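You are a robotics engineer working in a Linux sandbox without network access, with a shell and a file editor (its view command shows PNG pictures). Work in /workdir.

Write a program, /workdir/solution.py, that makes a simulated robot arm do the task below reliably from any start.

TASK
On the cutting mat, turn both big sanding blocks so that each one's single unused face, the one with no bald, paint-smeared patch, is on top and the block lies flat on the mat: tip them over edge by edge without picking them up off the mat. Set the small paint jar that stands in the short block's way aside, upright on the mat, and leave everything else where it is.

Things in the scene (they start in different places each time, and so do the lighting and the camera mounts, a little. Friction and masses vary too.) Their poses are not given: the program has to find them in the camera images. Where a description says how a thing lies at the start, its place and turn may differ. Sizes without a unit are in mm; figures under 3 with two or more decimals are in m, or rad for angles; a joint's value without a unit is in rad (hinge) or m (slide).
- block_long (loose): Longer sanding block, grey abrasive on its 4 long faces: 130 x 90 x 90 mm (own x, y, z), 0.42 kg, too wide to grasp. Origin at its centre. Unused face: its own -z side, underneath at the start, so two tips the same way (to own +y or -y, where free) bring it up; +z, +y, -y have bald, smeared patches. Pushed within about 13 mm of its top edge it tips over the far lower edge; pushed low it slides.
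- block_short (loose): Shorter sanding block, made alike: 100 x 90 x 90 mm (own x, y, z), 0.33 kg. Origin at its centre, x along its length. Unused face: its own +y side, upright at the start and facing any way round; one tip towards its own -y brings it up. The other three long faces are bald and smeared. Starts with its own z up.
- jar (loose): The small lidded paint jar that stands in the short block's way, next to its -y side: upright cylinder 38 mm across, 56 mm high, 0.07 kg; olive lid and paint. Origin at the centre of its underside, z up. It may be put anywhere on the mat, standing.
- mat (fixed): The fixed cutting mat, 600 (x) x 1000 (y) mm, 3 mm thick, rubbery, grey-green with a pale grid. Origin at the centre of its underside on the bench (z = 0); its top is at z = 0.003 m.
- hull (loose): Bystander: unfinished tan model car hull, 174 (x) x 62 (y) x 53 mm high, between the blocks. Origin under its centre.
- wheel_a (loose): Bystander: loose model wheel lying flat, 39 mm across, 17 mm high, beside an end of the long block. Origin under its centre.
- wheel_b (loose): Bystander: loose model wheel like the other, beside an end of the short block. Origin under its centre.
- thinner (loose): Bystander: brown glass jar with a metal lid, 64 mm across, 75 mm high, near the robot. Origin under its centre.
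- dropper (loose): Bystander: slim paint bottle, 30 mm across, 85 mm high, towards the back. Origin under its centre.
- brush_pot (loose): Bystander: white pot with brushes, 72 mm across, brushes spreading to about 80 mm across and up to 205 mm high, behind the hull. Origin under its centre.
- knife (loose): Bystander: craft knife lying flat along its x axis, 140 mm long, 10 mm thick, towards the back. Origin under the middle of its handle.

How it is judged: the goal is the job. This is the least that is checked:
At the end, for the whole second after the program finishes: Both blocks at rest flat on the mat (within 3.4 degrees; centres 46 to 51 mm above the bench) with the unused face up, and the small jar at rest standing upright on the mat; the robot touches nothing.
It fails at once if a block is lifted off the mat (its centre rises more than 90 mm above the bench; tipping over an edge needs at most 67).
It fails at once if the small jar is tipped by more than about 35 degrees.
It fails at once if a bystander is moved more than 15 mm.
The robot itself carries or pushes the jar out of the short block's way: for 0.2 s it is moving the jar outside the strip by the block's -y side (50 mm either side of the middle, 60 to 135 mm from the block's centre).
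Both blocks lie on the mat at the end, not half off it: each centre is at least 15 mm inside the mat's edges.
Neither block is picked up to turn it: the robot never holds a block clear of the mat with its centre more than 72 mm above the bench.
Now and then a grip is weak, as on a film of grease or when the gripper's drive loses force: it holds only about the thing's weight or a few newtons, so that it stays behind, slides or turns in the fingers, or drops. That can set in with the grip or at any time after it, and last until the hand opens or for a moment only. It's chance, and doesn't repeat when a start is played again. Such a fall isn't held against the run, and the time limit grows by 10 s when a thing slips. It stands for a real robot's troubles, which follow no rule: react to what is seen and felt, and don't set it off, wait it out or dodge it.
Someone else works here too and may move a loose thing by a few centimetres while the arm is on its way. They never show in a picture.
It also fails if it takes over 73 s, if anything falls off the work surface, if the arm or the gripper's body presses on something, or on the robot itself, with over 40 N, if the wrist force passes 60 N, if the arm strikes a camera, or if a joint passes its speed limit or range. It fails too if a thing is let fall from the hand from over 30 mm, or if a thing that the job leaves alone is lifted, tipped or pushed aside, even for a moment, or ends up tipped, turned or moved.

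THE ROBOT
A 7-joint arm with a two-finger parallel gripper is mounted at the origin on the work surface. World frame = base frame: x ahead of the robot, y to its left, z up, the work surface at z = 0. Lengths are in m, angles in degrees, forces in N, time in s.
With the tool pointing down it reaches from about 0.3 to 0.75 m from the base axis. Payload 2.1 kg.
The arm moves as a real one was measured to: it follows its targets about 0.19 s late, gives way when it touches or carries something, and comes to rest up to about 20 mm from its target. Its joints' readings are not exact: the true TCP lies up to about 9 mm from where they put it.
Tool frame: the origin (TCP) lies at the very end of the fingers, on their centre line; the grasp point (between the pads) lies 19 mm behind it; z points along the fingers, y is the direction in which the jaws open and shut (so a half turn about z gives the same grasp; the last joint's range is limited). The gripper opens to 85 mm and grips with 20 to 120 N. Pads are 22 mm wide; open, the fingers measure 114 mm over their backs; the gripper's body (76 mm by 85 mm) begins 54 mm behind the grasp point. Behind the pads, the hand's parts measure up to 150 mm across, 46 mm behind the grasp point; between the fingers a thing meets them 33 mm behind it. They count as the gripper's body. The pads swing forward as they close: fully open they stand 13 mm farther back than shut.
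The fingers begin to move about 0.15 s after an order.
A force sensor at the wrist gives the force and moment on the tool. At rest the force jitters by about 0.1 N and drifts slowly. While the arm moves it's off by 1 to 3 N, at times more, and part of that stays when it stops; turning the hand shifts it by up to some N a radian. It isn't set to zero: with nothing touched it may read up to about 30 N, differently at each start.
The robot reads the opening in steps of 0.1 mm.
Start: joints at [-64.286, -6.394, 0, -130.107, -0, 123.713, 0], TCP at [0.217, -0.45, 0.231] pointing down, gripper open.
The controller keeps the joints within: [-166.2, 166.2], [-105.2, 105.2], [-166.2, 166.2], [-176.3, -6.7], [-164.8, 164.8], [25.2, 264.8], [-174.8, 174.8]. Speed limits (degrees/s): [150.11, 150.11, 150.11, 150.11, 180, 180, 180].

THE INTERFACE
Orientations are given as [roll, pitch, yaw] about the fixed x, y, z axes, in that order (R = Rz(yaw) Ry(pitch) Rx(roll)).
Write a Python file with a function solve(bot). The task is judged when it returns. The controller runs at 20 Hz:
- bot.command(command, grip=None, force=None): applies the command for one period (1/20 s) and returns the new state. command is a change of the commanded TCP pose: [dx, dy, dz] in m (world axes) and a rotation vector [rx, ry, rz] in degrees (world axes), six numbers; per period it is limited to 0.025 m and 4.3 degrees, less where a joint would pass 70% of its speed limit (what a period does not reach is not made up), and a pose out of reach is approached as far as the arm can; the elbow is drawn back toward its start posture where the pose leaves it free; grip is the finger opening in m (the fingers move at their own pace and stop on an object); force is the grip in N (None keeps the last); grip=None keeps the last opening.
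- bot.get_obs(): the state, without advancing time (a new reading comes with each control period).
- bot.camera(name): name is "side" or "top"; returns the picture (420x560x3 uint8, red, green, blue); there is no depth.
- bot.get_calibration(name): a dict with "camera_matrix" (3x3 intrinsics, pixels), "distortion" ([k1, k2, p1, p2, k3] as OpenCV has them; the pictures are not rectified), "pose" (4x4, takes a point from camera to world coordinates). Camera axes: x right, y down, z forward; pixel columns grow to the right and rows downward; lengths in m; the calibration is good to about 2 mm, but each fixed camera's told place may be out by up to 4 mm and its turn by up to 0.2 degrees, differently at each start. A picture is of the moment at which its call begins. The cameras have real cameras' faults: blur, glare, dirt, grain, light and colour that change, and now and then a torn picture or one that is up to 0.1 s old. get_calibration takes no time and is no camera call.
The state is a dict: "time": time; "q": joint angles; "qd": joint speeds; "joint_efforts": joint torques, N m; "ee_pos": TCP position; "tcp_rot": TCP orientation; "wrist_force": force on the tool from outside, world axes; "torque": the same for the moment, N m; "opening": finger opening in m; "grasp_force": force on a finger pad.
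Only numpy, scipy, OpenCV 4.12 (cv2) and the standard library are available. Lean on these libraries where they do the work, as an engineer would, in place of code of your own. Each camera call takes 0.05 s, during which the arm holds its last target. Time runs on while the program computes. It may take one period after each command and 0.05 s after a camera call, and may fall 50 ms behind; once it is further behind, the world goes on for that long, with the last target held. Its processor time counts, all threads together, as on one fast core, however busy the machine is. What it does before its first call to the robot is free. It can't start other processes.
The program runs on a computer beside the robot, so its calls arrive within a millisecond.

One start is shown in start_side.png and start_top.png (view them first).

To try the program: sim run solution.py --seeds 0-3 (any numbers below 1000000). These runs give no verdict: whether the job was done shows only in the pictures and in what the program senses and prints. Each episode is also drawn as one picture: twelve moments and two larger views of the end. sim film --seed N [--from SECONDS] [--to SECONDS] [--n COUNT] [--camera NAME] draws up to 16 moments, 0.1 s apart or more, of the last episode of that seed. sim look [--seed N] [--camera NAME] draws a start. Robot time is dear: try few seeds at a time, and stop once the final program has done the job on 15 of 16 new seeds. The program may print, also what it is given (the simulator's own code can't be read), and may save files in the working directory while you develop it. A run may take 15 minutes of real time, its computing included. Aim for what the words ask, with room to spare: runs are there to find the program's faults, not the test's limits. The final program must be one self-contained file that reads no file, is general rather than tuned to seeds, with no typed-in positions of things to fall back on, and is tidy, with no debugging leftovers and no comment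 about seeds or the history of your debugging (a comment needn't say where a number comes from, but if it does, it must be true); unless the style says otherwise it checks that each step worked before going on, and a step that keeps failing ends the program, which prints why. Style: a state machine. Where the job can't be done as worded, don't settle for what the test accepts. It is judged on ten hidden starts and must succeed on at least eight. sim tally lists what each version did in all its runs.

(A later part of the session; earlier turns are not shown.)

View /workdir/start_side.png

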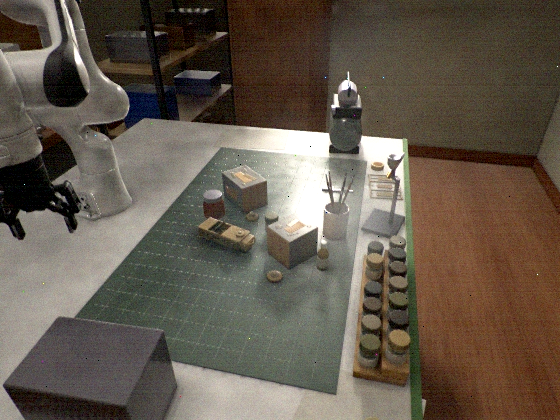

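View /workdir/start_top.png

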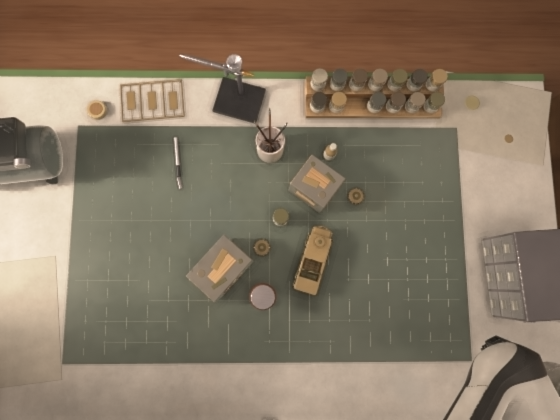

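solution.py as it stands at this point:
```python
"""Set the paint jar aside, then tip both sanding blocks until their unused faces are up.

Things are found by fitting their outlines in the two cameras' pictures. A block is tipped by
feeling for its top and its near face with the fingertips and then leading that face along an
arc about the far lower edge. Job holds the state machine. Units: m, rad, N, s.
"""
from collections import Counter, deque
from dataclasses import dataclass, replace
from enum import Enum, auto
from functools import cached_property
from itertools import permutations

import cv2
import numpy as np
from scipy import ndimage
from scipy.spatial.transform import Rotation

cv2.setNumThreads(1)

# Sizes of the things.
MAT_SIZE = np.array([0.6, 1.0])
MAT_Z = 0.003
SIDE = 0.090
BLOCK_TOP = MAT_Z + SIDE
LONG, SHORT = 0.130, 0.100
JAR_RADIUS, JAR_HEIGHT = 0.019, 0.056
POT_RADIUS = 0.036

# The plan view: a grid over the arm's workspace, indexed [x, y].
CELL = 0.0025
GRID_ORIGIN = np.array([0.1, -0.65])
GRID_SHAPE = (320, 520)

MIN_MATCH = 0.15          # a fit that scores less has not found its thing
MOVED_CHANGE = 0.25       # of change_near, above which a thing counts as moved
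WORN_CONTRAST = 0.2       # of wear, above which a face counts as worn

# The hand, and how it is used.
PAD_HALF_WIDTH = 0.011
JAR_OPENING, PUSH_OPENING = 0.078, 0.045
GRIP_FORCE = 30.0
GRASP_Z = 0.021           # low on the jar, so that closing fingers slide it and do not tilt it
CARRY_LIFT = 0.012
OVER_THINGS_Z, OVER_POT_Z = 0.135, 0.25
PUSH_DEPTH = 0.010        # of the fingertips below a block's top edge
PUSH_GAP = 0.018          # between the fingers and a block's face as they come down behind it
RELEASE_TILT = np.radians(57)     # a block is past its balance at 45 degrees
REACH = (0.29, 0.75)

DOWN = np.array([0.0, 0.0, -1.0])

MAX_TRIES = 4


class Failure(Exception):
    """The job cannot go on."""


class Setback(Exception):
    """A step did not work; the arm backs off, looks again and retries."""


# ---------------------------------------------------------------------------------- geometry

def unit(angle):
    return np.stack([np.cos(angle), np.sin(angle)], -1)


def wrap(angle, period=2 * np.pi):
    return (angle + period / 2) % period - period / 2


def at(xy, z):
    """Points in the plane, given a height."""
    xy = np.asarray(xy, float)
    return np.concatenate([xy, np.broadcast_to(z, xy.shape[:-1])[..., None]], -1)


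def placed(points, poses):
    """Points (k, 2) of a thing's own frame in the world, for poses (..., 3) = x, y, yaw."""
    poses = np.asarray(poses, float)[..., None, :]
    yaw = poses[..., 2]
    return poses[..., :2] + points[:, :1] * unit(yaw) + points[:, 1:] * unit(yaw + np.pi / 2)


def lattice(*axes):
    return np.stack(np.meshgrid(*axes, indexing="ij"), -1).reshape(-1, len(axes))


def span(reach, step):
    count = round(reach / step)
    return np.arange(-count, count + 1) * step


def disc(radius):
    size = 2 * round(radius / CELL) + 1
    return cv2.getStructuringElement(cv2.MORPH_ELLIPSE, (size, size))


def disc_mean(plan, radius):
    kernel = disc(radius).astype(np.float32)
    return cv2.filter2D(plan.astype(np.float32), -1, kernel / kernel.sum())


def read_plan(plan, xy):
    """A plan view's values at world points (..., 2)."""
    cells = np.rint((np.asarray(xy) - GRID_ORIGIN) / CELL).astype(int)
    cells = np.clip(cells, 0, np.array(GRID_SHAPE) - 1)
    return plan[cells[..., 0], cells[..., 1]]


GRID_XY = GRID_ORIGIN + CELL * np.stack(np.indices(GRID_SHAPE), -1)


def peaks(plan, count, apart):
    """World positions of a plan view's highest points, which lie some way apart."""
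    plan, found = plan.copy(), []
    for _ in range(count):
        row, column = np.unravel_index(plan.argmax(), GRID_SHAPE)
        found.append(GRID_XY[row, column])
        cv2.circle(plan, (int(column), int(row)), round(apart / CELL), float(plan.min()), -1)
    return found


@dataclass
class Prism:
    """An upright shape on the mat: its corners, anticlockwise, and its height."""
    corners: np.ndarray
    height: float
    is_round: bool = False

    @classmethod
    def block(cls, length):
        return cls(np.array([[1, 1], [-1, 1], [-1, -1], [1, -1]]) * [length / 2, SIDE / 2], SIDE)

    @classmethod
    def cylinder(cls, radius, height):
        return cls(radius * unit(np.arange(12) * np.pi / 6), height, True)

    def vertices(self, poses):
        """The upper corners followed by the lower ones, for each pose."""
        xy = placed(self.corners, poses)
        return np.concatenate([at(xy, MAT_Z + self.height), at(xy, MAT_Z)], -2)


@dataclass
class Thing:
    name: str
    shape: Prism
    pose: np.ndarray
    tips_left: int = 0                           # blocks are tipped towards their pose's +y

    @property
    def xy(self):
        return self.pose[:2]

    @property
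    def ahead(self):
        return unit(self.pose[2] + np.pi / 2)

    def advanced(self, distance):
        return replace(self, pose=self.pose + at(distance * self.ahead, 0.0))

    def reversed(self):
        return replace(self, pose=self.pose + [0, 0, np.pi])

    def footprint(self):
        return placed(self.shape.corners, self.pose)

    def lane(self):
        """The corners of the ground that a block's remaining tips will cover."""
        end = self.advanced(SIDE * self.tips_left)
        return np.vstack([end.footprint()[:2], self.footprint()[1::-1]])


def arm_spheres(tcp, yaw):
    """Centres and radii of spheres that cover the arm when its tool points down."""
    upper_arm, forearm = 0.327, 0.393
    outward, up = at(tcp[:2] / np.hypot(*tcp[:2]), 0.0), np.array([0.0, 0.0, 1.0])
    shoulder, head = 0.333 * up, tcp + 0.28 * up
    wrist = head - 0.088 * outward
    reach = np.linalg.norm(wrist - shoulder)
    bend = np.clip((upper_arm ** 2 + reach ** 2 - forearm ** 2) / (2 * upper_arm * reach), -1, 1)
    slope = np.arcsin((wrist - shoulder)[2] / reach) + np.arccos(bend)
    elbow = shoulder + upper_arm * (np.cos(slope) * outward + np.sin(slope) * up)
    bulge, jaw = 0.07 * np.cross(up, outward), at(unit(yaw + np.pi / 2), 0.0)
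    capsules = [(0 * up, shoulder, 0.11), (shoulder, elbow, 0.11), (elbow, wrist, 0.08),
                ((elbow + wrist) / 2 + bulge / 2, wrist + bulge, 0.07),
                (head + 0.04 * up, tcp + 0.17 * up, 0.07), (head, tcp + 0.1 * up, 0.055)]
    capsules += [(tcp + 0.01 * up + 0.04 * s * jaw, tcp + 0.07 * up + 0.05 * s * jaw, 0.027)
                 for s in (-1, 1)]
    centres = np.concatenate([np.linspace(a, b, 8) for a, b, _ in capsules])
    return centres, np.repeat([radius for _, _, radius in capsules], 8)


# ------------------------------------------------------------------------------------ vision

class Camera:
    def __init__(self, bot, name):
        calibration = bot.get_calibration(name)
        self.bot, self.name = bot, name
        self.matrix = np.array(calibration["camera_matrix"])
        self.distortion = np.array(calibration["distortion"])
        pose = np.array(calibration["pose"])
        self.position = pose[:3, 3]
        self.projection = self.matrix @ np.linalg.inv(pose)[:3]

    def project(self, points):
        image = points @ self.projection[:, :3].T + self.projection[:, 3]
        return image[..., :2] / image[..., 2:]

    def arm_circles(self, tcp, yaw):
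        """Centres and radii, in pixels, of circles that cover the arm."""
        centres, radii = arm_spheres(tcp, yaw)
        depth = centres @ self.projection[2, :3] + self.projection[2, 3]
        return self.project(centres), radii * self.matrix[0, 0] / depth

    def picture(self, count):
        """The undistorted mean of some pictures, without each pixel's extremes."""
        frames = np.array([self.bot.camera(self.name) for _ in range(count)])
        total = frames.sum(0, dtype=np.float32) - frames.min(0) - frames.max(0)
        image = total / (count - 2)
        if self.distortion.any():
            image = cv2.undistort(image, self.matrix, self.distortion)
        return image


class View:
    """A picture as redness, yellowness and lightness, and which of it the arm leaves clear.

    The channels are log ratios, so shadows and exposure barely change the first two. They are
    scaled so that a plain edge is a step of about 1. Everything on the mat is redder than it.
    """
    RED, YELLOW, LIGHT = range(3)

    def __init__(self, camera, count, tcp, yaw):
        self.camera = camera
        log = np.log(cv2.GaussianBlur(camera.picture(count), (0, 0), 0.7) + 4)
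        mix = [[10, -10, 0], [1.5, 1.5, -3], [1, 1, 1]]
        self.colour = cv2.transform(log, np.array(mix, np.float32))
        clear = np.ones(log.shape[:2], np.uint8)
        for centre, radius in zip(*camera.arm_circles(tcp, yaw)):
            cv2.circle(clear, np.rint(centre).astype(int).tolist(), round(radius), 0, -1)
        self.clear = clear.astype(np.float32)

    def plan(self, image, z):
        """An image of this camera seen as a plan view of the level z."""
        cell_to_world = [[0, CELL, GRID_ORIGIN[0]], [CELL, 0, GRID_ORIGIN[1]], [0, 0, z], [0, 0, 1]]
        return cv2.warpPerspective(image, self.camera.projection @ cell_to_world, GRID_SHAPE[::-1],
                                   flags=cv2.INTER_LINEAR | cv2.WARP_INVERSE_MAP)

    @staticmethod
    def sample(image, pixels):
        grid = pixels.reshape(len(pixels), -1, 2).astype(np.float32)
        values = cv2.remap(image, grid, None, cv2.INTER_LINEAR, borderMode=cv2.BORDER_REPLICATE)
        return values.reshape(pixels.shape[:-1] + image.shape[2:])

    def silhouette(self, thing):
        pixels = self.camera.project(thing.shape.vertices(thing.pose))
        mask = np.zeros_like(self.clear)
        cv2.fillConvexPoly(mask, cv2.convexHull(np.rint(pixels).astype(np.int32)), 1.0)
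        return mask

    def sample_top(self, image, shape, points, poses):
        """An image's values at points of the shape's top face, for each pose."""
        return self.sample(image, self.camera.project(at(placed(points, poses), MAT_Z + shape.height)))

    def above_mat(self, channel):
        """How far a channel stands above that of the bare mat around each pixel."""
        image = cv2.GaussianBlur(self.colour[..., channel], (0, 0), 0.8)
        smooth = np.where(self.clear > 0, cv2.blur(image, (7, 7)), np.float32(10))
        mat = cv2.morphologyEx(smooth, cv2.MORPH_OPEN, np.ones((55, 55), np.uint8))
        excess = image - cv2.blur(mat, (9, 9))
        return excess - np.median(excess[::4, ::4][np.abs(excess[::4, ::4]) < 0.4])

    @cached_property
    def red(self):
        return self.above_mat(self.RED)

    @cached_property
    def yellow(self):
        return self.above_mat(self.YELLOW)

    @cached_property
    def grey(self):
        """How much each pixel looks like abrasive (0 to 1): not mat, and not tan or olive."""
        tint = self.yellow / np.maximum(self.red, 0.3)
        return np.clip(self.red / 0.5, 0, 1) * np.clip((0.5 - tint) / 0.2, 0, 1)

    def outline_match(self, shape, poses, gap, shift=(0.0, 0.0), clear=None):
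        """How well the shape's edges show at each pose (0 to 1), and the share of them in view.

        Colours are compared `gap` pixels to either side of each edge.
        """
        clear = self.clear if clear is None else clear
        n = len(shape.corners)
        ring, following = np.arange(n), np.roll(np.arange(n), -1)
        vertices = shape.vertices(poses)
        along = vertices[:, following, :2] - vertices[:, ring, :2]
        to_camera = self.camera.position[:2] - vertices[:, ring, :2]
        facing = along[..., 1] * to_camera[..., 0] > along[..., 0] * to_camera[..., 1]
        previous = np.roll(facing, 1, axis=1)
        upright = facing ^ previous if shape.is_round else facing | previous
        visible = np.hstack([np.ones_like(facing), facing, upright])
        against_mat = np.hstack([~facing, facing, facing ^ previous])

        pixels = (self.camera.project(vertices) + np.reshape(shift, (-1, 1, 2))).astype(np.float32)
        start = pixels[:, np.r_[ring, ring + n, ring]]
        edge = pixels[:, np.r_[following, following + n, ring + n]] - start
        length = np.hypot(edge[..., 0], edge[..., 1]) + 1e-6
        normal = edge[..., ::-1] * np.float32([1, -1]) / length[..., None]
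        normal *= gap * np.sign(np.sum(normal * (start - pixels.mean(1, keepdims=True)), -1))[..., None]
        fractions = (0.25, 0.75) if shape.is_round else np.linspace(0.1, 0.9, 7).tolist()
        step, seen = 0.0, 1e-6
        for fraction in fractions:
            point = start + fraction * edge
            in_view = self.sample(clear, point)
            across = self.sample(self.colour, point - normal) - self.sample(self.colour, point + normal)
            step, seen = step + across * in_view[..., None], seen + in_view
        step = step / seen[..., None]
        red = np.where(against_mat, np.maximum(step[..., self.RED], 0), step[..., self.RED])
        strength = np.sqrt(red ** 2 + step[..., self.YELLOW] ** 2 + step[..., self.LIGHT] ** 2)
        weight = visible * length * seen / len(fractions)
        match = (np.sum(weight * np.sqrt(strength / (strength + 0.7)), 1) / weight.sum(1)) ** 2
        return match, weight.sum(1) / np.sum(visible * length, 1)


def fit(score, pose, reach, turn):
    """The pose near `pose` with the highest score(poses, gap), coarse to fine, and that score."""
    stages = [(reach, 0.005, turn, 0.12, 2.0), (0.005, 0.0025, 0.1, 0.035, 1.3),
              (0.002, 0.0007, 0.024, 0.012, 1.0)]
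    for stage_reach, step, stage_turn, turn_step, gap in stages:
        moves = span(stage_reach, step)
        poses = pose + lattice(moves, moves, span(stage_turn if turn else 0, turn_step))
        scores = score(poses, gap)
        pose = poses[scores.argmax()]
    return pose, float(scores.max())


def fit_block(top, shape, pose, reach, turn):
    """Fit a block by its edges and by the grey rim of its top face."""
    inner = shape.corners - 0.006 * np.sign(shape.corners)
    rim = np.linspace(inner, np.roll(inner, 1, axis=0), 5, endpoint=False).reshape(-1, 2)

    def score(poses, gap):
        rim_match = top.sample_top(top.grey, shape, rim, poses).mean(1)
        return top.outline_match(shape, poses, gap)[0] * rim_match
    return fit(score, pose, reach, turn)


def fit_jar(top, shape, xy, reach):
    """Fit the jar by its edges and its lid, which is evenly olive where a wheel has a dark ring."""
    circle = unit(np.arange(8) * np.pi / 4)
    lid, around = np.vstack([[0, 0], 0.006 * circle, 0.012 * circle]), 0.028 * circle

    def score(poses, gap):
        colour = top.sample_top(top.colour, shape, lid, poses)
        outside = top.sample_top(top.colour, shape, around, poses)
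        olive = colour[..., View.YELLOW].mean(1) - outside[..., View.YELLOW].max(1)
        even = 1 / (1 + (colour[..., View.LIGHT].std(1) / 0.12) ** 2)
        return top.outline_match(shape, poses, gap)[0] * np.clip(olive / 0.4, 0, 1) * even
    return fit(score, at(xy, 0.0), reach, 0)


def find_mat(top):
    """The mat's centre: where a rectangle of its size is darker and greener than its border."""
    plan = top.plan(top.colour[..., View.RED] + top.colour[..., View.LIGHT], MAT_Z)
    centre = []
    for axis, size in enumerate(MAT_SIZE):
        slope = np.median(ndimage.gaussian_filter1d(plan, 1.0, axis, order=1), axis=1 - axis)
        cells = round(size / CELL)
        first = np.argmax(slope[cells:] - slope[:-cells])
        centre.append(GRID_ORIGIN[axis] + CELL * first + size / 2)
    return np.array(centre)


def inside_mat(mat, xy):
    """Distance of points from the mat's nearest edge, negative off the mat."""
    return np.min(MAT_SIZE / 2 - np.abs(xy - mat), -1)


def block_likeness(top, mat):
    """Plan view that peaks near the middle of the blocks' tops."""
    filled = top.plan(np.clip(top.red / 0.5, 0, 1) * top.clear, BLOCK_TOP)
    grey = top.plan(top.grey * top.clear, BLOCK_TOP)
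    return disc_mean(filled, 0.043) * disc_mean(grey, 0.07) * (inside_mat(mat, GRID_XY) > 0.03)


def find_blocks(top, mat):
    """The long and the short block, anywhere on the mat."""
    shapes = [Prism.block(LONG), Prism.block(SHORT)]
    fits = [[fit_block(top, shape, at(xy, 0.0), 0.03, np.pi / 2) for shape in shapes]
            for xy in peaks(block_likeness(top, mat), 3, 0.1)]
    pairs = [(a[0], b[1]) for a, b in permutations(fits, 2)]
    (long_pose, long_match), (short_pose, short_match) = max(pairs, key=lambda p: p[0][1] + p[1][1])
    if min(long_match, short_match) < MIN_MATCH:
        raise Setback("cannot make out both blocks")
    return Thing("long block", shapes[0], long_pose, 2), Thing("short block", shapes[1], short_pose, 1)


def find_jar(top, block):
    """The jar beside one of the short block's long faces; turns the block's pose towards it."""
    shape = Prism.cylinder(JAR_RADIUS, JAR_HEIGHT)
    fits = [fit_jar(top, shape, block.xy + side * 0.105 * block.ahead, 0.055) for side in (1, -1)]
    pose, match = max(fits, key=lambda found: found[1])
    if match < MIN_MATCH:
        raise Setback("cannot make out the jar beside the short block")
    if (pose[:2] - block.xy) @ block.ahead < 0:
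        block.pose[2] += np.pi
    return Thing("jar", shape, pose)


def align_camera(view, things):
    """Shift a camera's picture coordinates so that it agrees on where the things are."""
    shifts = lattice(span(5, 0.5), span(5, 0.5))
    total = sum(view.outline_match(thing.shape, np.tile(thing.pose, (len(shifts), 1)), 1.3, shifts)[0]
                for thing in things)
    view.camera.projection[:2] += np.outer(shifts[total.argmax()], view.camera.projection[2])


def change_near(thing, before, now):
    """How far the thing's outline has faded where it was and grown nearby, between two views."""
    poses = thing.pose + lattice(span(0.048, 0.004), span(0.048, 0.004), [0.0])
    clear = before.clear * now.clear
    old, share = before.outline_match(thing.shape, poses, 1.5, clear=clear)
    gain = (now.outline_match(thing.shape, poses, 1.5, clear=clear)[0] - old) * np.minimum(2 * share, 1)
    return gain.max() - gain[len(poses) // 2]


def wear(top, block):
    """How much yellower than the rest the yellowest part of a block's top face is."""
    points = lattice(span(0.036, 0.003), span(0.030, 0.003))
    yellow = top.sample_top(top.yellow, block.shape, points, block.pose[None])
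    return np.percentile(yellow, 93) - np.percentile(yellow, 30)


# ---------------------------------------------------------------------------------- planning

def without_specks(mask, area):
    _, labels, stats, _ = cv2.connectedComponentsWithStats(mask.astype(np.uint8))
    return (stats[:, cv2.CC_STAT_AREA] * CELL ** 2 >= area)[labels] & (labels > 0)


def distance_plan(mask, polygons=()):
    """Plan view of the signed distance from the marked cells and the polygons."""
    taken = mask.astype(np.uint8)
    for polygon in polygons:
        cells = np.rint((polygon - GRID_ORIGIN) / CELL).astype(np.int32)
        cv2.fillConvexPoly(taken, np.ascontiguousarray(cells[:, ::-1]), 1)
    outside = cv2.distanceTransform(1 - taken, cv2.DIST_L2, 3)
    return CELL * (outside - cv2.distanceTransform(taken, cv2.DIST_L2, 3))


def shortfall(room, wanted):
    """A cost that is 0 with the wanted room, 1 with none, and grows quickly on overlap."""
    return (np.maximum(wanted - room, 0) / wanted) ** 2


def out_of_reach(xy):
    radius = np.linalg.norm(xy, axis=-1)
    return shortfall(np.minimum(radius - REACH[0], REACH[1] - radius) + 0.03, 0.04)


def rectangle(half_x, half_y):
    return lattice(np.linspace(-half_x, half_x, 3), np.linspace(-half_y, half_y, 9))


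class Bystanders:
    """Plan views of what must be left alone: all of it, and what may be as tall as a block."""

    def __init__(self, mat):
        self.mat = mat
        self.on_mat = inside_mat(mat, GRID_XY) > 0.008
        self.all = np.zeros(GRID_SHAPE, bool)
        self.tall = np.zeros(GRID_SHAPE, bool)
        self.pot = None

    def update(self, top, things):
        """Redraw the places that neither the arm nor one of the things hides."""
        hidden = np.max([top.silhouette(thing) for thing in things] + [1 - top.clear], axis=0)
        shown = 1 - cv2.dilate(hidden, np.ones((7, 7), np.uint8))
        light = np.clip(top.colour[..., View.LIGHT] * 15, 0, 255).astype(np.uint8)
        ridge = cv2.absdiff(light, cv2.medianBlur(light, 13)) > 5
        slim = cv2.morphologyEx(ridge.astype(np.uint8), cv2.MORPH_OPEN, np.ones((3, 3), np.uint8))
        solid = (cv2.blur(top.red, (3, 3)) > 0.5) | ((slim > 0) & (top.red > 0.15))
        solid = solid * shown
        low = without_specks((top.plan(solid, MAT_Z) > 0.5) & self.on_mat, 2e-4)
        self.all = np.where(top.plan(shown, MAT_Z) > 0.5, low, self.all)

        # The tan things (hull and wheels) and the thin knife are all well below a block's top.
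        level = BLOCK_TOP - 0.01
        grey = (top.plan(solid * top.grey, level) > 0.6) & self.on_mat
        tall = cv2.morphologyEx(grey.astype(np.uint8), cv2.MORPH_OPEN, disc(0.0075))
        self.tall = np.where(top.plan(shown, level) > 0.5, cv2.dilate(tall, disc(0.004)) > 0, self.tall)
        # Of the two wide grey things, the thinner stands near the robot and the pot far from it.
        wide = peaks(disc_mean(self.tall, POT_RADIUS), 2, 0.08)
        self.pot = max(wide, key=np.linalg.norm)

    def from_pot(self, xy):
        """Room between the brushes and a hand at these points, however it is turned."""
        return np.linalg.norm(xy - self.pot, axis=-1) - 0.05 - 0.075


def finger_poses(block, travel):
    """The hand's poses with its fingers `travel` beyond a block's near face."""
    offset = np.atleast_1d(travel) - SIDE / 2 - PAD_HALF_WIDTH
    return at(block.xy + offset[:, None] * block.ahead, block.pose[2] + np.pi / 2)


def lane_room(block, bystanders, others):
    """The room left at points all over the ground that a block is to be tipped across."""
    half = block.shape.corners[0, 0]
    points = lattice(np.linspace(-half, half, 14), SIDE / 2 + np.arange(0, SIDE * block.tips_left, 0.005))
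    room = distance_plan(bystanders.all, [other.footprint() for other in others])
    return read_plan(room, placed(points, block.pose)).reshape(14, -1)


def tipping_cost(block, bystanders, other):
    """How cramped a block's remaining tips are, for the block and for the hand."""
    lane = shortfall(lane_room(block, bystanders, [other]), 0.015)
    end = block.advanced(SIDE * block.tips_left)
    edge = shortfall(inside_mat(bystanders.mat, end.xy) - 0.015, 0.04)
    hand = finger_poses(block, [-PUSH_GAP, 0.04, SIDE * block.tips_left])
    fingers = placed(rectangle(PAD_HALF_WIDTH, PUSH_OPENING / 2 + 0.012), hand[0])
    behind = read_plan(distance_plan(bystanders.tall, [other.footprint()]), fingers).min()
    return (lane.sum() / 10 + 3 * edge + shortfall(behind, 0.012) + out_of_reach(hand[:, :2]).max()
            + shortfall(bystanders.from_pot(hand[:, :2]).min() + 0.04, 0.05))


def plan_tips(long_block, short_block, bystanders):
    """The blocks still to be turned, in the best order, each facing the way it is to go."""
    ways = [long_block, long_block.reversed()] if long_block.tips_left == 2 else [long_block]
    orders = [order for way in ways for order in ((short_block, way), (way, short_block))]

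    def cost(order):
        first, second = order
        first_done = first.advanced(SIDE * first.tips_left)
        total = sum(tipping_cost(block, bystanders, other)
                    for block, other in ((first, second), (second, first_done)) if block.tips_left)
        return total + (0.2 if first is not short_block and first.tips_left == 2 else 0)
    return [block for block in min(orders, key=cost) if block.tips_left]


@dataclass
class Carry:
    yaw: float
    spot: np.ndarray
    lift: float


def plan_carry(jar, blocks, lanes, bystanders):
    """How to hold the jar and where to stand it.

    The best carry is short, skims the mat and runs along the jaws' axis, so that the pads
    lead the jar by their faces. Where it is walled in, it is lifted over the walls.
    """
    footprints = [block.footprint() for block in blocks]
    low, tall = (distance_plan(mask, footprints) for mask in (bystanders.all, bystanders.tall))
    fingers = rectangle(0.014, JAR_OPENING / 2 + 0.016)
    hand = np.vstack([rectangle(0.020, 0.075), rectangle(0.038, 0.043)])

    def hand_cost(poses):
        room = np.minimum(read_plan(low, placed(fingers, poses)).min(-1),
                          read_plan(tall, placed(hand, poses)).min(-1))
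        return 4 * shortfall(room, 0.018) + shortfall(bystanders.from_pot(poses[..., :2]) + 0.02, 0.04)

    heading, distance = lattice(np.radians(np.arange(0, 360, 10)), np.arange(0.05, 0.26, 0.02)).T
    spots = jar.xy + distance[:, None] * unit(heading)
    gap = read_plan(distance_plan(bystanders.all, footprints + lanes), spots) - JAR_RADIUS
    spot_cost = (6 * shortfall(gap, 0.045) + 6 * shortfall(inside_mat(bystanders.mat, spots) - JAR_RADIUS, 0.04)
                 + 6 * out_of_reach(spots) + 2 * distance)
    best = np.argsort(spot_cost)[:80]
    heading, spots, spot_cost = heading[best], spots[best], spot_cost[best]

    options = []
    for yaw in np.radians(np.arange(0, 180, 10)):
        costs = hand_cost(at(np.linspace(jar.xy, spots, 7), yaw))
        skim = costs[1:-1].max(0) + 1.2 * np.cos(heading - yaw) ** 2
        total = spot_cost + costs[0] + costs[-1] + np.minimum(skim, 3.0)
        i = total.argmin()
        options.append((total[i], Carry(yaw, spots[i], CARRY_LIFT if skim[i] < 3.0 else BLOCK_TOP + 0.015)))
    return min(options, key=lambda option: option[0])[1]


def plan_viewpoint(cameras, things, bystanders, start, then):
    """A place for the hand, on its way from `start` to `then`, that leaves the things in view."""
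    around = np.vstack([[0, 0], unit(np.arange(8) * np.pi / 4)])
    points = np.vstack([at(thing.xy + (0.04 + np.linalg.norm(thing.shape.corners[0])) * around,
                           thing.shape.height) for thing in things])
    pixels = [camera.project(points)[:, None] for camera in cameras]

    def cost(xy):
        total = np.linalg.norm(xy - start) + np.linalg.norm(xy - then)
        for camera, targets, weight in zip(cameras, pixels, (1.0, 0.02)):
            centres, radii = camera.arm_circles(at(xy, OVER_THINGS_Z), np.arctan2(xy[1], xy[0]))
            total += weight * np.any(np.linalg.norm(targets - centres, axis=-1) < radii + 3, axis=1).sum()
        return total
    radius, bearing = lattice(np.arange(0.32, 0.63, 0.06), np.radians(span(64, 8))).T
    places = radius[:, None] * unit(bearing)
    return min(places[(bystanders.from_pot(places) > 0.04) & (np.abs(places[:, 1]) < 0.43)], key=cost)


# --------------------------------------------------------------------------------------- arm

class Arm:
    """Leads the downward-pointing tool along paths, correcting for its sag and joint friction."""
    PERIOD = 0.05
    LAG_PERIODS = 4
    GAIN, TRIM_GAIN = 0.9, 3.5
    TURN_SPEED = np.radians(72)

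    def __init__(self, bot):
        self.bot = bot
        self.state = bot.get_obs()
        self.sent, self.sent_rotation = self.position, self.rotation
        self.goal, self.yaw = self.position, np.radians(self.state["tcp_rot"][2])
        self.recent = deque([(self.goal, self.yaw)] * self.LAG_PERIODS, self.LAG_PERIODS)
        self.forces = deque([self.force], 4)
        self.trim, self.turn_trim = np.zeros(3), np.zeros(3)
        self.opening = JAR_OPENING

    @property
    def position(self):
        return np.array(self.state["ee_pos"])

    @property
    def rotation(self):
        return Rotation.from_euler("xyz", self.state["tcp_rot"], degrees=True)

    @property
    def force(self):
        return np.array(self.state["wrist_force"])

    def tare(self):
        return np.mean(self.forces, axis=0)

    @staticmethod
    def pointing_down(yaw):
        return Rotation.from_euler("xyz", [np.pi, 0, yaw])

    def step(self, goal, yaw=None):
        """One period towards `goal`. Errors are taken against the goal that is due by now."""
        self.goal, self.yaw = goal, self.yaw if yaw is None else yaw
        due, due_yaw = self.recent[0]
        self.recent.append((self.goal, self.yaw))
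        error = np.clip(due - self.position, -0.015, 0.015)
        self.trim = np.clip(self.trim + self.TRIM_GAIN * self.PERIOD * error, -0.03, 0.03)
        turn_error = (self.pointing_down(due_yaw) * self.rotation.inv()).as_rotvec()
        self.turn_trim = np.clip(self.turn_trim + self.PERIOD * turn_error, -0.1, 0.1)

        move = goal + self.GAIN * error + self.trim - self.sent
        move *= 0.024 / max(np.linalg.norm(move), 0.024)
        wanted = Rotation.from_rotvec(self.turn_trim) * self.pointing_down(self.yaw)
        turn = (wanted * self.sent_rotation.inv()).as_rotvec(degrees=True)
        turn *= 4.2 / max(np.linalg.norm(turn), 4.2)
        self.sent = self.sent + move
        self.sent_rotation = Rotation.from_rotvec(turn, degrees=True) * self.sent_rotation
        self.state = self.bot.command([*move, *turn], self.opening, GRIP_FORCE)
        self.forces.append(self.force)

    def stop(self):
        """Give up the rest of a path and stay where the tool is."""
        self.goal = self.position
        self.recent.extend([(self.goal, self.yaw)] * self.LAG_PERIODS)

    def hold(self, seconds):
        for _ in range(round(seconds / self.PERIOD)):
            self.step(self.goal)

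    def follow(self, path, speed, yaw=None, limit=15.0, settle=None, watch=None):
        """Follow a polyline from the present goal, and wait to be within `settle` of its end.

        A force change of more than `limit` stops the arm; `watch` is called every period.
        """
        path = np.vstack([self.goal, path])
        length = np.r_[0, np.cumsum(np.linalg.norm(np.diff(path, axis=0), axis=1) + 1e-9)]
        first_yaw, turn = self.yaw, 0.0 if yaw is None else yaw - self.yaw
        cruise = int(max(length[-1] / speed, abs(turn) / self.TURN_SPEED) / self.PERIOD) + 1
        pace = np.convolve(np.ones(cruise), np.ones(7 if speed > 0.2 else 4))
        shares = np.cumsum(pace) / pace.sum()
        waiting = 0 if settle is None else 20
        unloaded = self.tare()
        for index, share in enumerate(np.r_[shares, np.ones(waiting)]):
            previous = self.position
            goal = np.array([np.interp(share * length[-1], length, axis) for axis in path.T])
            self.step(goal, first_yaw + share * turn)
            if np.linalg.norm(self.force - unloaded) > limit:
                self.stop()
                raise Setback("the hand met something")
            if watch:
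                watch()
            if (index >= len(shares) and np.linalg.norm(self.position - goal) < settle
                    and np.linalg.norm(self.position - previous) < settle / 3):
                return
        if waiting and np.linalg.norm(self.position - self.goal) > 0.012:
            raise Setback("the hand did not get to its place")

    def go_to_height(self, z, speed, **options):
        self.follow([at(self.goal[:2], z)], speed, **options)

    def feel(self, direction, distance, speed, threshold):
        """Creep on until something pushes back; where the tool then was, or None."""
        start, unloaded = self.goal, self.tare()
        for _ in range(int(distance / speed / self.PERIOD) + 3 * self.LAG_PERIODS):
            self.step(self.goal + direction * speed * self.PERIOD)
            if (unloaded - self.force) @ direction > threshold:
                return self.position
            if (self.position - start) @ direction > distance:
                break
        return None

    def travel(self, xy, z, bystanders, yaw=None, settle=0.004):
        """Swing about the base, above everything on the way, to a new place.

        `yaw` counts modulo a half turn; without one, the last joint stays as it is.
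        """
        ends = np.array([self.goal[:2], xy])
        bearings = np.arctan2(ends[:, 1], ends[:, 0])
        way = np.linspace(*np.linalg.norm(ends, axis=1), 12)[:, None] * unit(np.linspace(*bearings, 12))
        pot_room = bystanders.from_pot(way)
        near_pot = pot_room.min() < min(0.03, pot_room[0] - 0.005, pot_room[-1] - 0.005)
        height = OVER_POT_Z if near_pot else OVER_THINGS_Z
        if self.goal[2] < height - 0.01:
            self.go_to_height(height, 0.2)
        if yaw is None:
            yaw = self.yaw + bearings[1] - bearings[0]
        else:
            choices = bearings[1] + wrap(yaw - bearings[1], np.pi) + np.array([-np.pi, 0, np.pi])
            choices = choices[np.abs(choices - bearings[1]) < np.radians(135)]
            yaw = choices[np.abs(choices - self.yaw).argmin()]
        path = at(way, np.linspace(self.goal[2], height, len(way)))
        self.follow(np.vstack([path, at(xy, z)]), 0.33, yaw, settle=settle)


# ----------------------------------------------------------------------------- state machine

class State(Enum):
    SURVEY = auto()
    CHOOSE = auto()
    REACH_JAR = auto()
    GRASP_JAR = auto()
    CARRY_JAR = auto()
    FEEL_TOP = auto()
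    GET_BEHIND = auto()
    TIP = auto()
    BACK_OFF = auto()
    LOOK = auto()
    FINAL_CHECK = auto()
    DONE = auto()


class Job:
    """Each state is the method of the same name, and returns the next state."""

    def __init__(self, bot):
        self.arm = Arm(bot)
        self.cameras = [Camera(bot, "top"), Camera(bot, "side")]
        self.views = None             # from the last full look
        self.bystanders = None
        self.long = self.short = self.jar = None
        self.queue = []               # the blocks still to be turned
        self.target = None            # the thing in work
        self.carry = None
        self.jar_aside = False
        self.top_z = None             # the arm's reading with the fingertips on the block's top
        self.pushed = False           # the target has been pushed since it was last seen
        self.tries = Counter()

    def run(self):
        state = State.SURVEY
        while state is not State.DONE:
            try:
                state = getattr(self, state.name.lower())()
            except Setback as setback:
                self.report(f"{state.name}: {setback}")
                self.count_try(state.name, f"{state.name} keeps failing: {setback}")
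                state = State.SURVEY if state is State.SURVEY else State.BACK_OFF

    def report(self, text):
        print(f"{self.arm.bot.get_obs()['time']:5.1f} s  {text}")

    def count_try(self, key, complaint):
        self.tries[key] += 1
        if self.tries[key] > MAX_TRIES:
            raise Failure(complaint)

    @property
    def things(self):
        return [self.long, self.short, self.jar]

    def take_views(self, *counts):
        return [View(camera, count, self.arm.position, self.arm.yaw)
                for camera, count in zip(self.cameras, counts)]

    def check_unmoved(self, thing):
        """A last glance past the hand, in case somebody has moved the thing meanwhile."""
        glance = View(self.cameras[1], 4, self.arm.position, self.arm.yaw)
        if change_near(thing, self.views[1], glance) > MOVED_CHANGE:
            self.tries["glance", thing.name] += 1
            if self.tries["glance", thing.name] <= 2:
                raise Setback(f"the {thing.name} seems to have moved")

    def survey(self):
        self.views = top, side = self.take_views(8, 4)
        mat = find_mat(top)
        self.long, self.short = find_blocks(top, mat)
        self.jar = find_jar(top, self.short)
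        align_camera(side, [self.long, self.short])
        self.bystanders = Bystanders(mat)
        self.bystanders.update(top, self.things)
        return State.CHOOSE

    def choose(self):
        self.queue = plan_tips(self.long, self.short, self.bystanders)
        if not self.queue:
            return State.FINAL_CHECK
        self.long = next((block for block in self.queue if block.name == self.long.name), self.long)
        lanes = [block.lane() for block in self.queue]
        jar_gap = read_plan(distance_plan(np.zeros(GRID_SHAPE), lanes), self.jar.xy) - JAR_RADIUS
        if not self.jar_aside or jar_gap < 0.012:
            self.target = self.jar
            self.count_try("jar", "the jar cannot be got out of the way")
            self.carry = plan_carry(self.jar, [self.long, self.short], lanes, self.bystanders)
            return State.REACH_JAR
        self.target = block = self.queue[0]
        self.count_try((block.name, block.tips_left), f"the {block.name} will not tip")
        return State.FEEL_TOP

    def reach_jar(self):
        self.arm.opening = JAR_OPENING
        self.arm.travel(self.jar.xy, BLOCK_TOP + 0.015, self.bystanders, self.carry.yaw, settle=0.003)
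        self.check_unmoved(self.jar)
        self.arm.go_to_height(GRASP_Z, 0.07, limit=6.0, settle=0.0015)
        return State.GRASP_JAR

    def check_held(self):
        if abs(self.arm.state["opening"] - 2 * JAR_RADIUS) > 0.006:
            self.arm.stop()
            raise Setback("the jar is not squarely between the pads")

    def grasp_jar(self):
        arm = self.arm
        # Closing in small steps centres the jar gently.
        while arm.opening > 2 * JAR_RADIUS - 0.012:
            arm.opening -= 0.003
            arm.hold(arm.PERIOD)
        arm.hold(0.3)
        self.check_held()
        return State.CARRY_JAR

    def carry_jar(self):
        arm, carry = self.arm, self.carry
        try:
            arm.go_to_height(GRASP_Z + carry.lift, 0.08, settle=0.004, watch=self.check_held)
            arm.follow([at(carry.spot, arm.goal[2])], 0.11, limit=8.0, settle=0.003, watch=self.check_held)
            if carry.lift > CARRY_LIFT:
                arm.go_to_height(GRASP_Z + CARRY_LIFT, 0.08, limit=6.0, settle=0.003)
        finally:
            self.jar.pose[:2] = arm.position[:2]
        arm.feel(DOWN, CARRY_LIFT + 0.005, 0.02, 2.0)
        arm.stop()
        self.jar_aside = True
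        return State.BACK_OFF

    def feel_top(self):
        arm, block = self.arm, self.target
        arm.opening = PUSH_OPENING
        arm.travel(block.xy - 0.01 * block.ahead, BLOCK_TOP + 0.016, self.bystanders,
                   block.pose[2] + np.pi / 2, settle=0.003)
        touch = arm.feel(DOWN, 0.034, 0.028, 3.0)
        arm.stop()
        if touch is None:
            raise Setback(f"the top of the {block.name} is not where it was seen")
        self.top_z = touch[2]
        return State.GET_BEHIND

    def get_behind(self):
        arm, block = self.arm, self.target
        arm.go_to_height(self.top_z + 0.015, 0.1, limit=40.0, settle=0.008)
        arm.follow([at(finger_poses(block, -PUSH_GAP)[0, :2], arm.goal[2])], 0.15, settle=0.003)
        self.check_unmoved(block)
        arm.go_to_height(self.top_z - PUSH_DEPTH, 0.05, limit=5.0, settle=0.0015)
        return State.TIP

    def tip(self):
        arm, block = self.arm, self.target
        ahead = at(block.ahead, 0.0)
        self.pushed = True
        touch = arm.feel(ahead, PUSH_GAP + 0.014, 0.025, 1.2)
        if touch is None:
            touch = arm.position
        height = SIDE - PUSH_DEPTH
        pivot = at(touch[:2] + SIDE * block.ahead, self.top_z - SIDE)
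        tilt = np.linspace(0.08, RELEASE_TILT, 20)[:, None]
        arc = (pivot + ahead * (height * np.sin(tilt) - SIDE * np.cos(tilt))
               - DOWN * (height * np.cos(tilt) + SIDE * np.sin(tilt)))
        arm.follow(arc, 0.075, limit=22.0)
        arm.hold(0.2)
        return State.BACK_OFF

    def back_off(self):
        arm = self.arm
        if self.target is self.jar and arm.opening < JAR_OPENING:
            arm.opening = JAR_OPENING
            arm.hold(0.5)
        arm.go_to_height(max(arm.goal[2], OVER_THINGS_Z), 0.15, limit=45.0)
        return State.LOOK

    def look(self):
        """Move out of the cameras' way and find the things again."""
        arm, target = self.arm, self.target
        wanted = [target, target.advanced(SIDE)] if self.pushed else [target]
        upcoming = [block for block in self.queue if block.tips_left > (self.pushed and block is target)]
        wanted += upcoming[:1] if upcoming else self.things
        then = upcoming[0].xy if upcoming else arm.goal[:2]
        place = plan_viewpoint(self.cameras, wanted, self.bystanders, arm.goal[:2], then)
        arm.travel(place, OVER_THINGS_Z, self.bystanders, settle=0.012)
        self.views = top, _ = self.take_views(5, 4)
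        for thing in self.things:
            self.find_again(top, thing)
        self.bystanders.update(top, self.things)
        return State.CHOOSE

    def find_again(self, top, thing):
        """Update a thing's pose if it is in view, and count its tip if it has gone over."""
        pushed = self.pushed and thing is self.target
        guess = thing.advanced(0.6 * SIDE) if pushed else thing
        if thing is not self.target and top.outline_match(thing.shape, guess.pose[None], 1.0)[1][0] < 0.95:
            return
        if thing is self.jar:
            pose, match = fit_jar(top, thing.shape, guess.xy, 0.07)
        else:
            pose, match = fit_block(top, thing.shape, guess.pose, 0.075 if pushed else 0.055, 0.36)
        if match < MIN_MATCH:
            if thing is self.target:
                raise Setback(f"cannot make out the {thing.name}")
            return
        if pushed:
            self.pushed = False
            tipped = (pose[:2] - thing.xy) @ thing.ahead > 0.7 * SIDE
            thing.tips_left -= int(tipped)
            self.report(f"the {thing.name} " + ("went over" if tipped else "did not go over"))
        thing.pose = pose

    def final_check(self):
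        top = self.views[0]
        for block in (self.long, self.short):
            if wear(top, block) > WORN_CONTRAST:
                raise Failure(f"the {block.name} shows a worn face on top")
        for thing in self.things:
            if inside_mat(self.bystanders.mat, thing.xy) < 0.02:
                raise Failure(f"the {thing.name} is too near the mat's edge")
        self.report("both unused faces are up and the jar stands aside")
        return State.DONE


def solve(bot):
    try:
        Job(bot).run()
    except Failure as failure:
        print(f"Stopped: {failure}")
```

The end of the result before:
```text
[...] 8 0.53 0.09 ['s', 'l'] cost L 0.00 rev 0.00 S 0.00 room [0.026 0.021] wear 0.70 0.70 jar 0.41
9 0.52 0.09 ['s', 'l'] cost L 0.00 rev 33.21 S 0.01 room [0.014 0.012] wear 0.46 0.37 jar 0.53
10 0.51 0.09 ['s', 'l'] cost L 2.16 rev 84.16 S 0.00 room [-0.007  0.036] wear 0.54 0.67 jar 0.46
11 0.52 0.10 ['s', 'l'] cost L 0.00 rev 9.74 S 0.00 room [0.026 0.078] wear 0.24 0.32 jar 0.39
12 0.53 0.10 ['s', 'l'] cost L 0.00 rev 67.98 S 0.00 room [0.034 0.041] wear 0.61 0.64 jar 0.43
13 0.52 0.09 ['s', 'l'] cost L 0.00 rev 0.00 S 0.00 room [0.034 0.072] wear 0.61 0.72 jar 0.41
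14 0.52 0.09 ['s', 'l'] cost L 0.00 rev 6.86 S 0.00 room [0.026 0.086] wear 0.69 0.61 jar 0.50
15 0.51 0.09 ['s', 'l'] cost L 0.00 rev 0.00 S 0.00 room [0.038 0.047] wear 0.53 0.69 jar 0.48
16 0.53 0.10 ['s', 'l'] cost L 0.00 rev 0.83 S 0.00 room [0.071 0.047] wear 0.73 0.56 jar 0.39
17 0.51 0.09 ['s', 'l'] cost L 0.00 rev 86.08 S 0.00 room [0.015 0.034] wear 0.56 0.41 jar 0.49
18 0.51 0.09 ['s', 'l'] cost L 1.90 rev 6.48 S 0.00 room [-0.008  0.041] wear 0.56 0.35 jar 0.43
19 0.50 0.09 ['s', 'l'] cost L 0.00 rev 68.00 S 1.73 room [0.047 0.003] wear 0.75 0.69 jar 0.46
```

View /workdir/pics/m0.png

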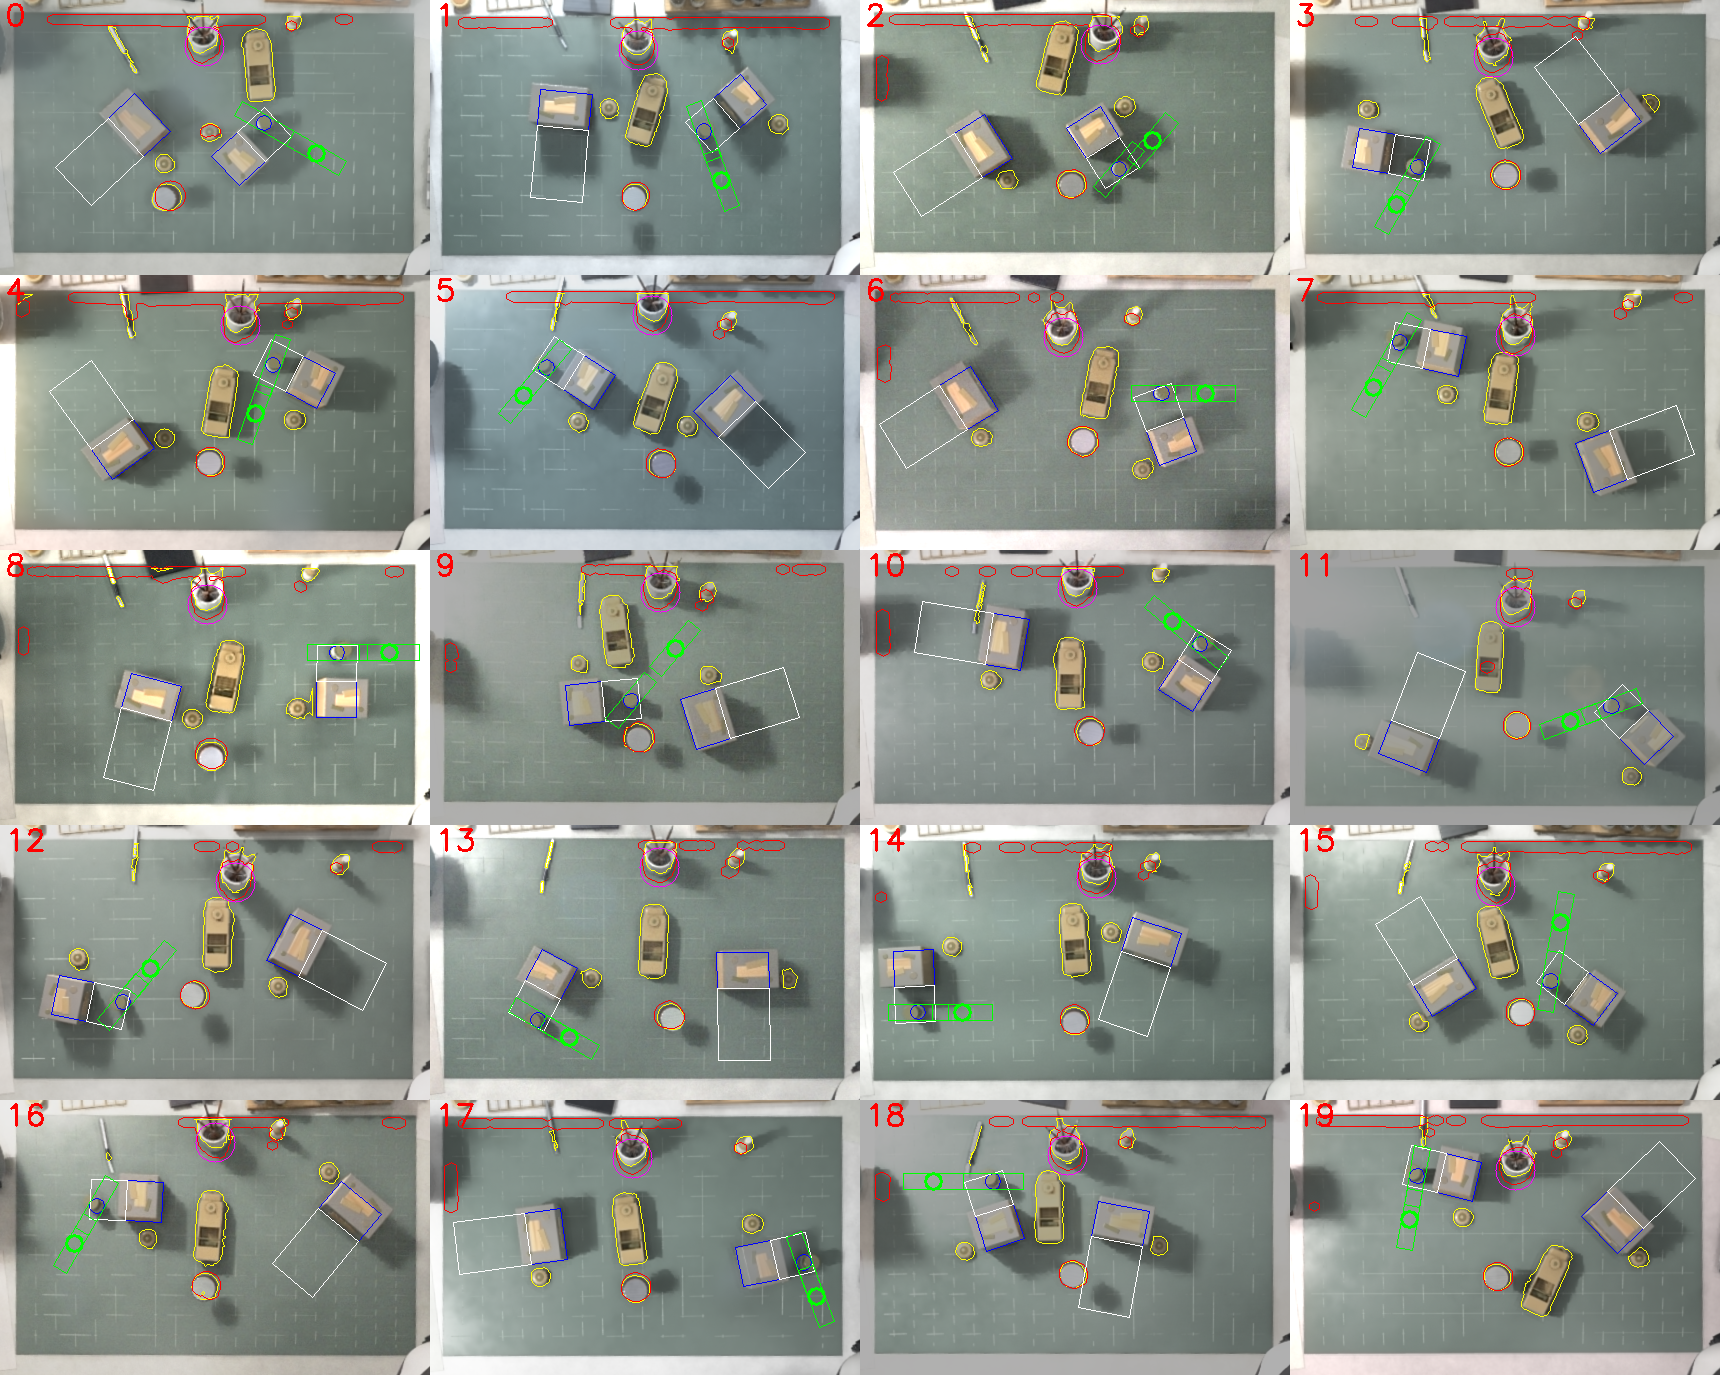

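```bash
cd /workdir; cat > devtail.py <<'E'

# ---- development logging, appended to a copy of the solution
import pickle as _pk
_solve=solve
_LOG={'steps':[],'views':[],'ev':[]}
def _wrap(name,fmt):
    f=globals()[name]
    def g(*a,**k):
        r=f(*a,**k); print('        ',name,fmt(a,r)); return r
    globals()[name]=g
np.set_printoptions(precision=3,suppress=True)
_wrap('change_near',lambda a,r:'%s %.2f'%(a[0].name,r))
_wrap('wear',lambda a,r:'%s %.2f'%(a[1].name,r))
_feel=Arm.feel
def _f(s,d,*a):
    p=s.goal.copy(); r=_feel(s,d,*a); print('         feel','down' if d[2] else 'ahead',None if r is None else ('z=%.1f'%(r[2]*1000) if d[2] else 'err=%.1f'%(((r-p)@d-PUSH_GAP)*1000)),'open %.1f'%(s.state['opening']*1000)); return r
Arm.feel=_f
_fa=Job.find_again
def _g(s,top,t,*a):
    p=t.pose.copy(); r=_fa(s,top,t,*a); d=t.pose-p
    if np.hypot(*d[:2])>.004: print('         moved',t.name,'ahead %.0f side %.0f turn %.1f'%(d[:2]@t.ahead*1000,d[:2]@unit(t.pose[2])*1000,np.degrees(d[2])),t.pose)
    return r
Job.find_again=_g
_cur=['']
for _s in State:
    if _s is not State.DONE:
        def _mk(f,n):
            def h(s):
                _cur[0]=n;_LOG['ev'].append((s.arm.bot.get_obs()['time'],n,s.things if s.jar is None else [t.pose.copy() for t in s.things]));return f(s)
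            return h
        setattr(Job,_s.name.lower(),_mk(getattr(Job,_s.name.lower()),_s.name))
_st=Arm.step
def _h(s,*a):
    _st(s,*a);_LOG['steps'].append(dict(s.state,goal=s.goal,sent=s.sent,st=_cur[0]))
Arm.step=_h
def solve(bot):
    class B:
        command=staticmethod(bot.command);get_obs=staticmethod(bot.get_obs);get_calibration=staticmethod(bot.get_calibration)
        def camera(s,n):
            im=bot.camera(n);o=bot.get_obs();_LOG['views'].append((n,o,im,_cur[0]));return im
    try:_solve(B())
    finally:
        print(' '.join('%s@%.1f'%(n[:7].lower(),t) for t,n,_ in _LOG['ev'] if n!='CHOOSE'))
        for n in('top','side'):_LOG[n+'_cal']=bot.get_calibration(n)
        _pk.dump(_LOG,open('data/run_SEED.pkl','wb'))
E
cat > dev.sh <<'E'
for s in "$@"; do cat solution.py devtail.py | sed "s/run_SEED/run_$s/" > dev_$s.py; sim run dev_$s.py --seeds $s > data/out_$s.txt 2>&1; rm dev_$s.py; cat data/out_$s.txt; done
E
time bash dev.sh 0 1
```

```text
seed 0: ran (56.25 s, 1.15 s of it while the program computed)
  peaks (forces smoothed over 0.04 s; joint_speed as a share of its limit): {'wrist_N': 18.49, 'joint_speed': 0.53}
  printed:
      3.9 s  REACH_JAR: the hand did not get to its place
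             change_near jar 0.08
             feel down z=20.9 open 37.4
             moved jar ahead 6 side 2 turn 0.0 [ 0.456 -0.246  0.   ]
             feel down z=91.3 open 45.0
             change_near short block 0.06
             feel ahead err=3.5 open 45.0
     32.1 s  the short block went over
             moved short block ahead 89 side -1 turn -1.3 [ 0.499 -0.126  3.874]
             feel down z=91.7 open 45.0
             change_near long block 0.08
             feel ahead err=-4.7 open 45.0
     43.4 s  the long block went over
             moved long block ahead 91 side 2 turn 1.3 [0.46  0.254 0.778]
             moved short block ahead 4 side 0 turn 0.0 [ 0.501 -0.129  3.874]
             feel down z=92.1 open 45.0
             change_near long block 0.09
             feel ahead err=-3.9 open 45.0
     54.8 s  the long block went over
             moved long block ahead 92 side 3 turn 0.0 [0.398 0.322 0.778]
             wear long block 0.00
             wear short block 0.00
     54.9 s  both unused faces are up and the jar stands aside
    survey@0.0 reach_j@1.1 back_of@3.9 look@4.3 reach_j@6.4 grasp_j@11.1 carry_j@12.3 back_of@16.8 look@18.3 feel_to@19.9 get_beh@22.6 tip@26.7 back_of@29.7 look@30.0 feel_to@32.1 get_beh@35.0 tip@39.1 back_of@41.7 look@41.9 feel_to@43.5 get_beh@46.1 tip@50.2 back_of@53.0 look@53.2 final_c@54.9
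seed 0 drawn, picture: /workdir/pics/film_22_0.png
1 run
seed 1: stopped at 73.00 s: out of time (73.0 s, 1.49 s of it while the program computed)
  peaks (forces smoothed over 0.04 s; joint_speed as a share of its limit): {'wrist_N': 27.96, 'joint_speed': 0.51}
  printed:
             change_near jar 0.13
             feel down z=22.1 open 37.2
             moved jar ahead 1 side 4 turn 0.0 [ 0.387 -0.191  0.   ]
     16.4 s  FEEL_TOP: the hand met something
             feel down z=92.1 open 45.0
             change_near short block 0.14
             feel ahead err=-10.4 open 45.0
     30.4 s  the short block went over
             moved short block ahead 91 side 3 turn 1.3 [ 0.523 -0.17   0.743]
     32.0 s  FEEL_TOP: the hand met something
             feel down z=92.2 open 45.0
             change_near long block 0.06
             feel ahead err=6.1 open 45.0
     46.9 s  the long block did not go over
             feel down z=92.0 open 45.0
             change_near long block 0.06
             feel ahead err=6.2 open 45.0
     58.9 s  the long block did not go over
             feel down z=91.8 open 45.0
             change_near long block 0.06
             feel ahead err=7.4 open 45.0
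     71.1 s  the long block went over
             moved long block ahead 89 side 0 turn 0.0 [0.653 0.187 4.57 ]
     72.7 s  FEEL_TOP: the hand met something
    survey@0.0 reach_j@1.1 grasp_j@6.5 carry_j@7.7 back_of@11.8 look@13.2 feel_to@14.8 back_of@16.4 look@16.9 feel_to@19.0 get_beh@21.8 tip@25.4 back_of@28.0 look@28.2 feel_to@30.4 back_of@32.0 look@32.4 feel_to@34.5 get_beh@37.3 tip@41.5 back_of@44.5 look@44.8 feel_to@47.0 get_beh@49.6 tip@53.6 back_of@56.7 look@56.9 feel_to@59.0 get_beh@61.7 tip@65.6 back_of@68.7 look@69.0 feel_to@71.2 back_of@72.7
seed 1 drawn, picture: /workdir/pics/film_23_1.png
1 run

real	5m10.365s
user	0m0.133s
sys	0m0.042s
```

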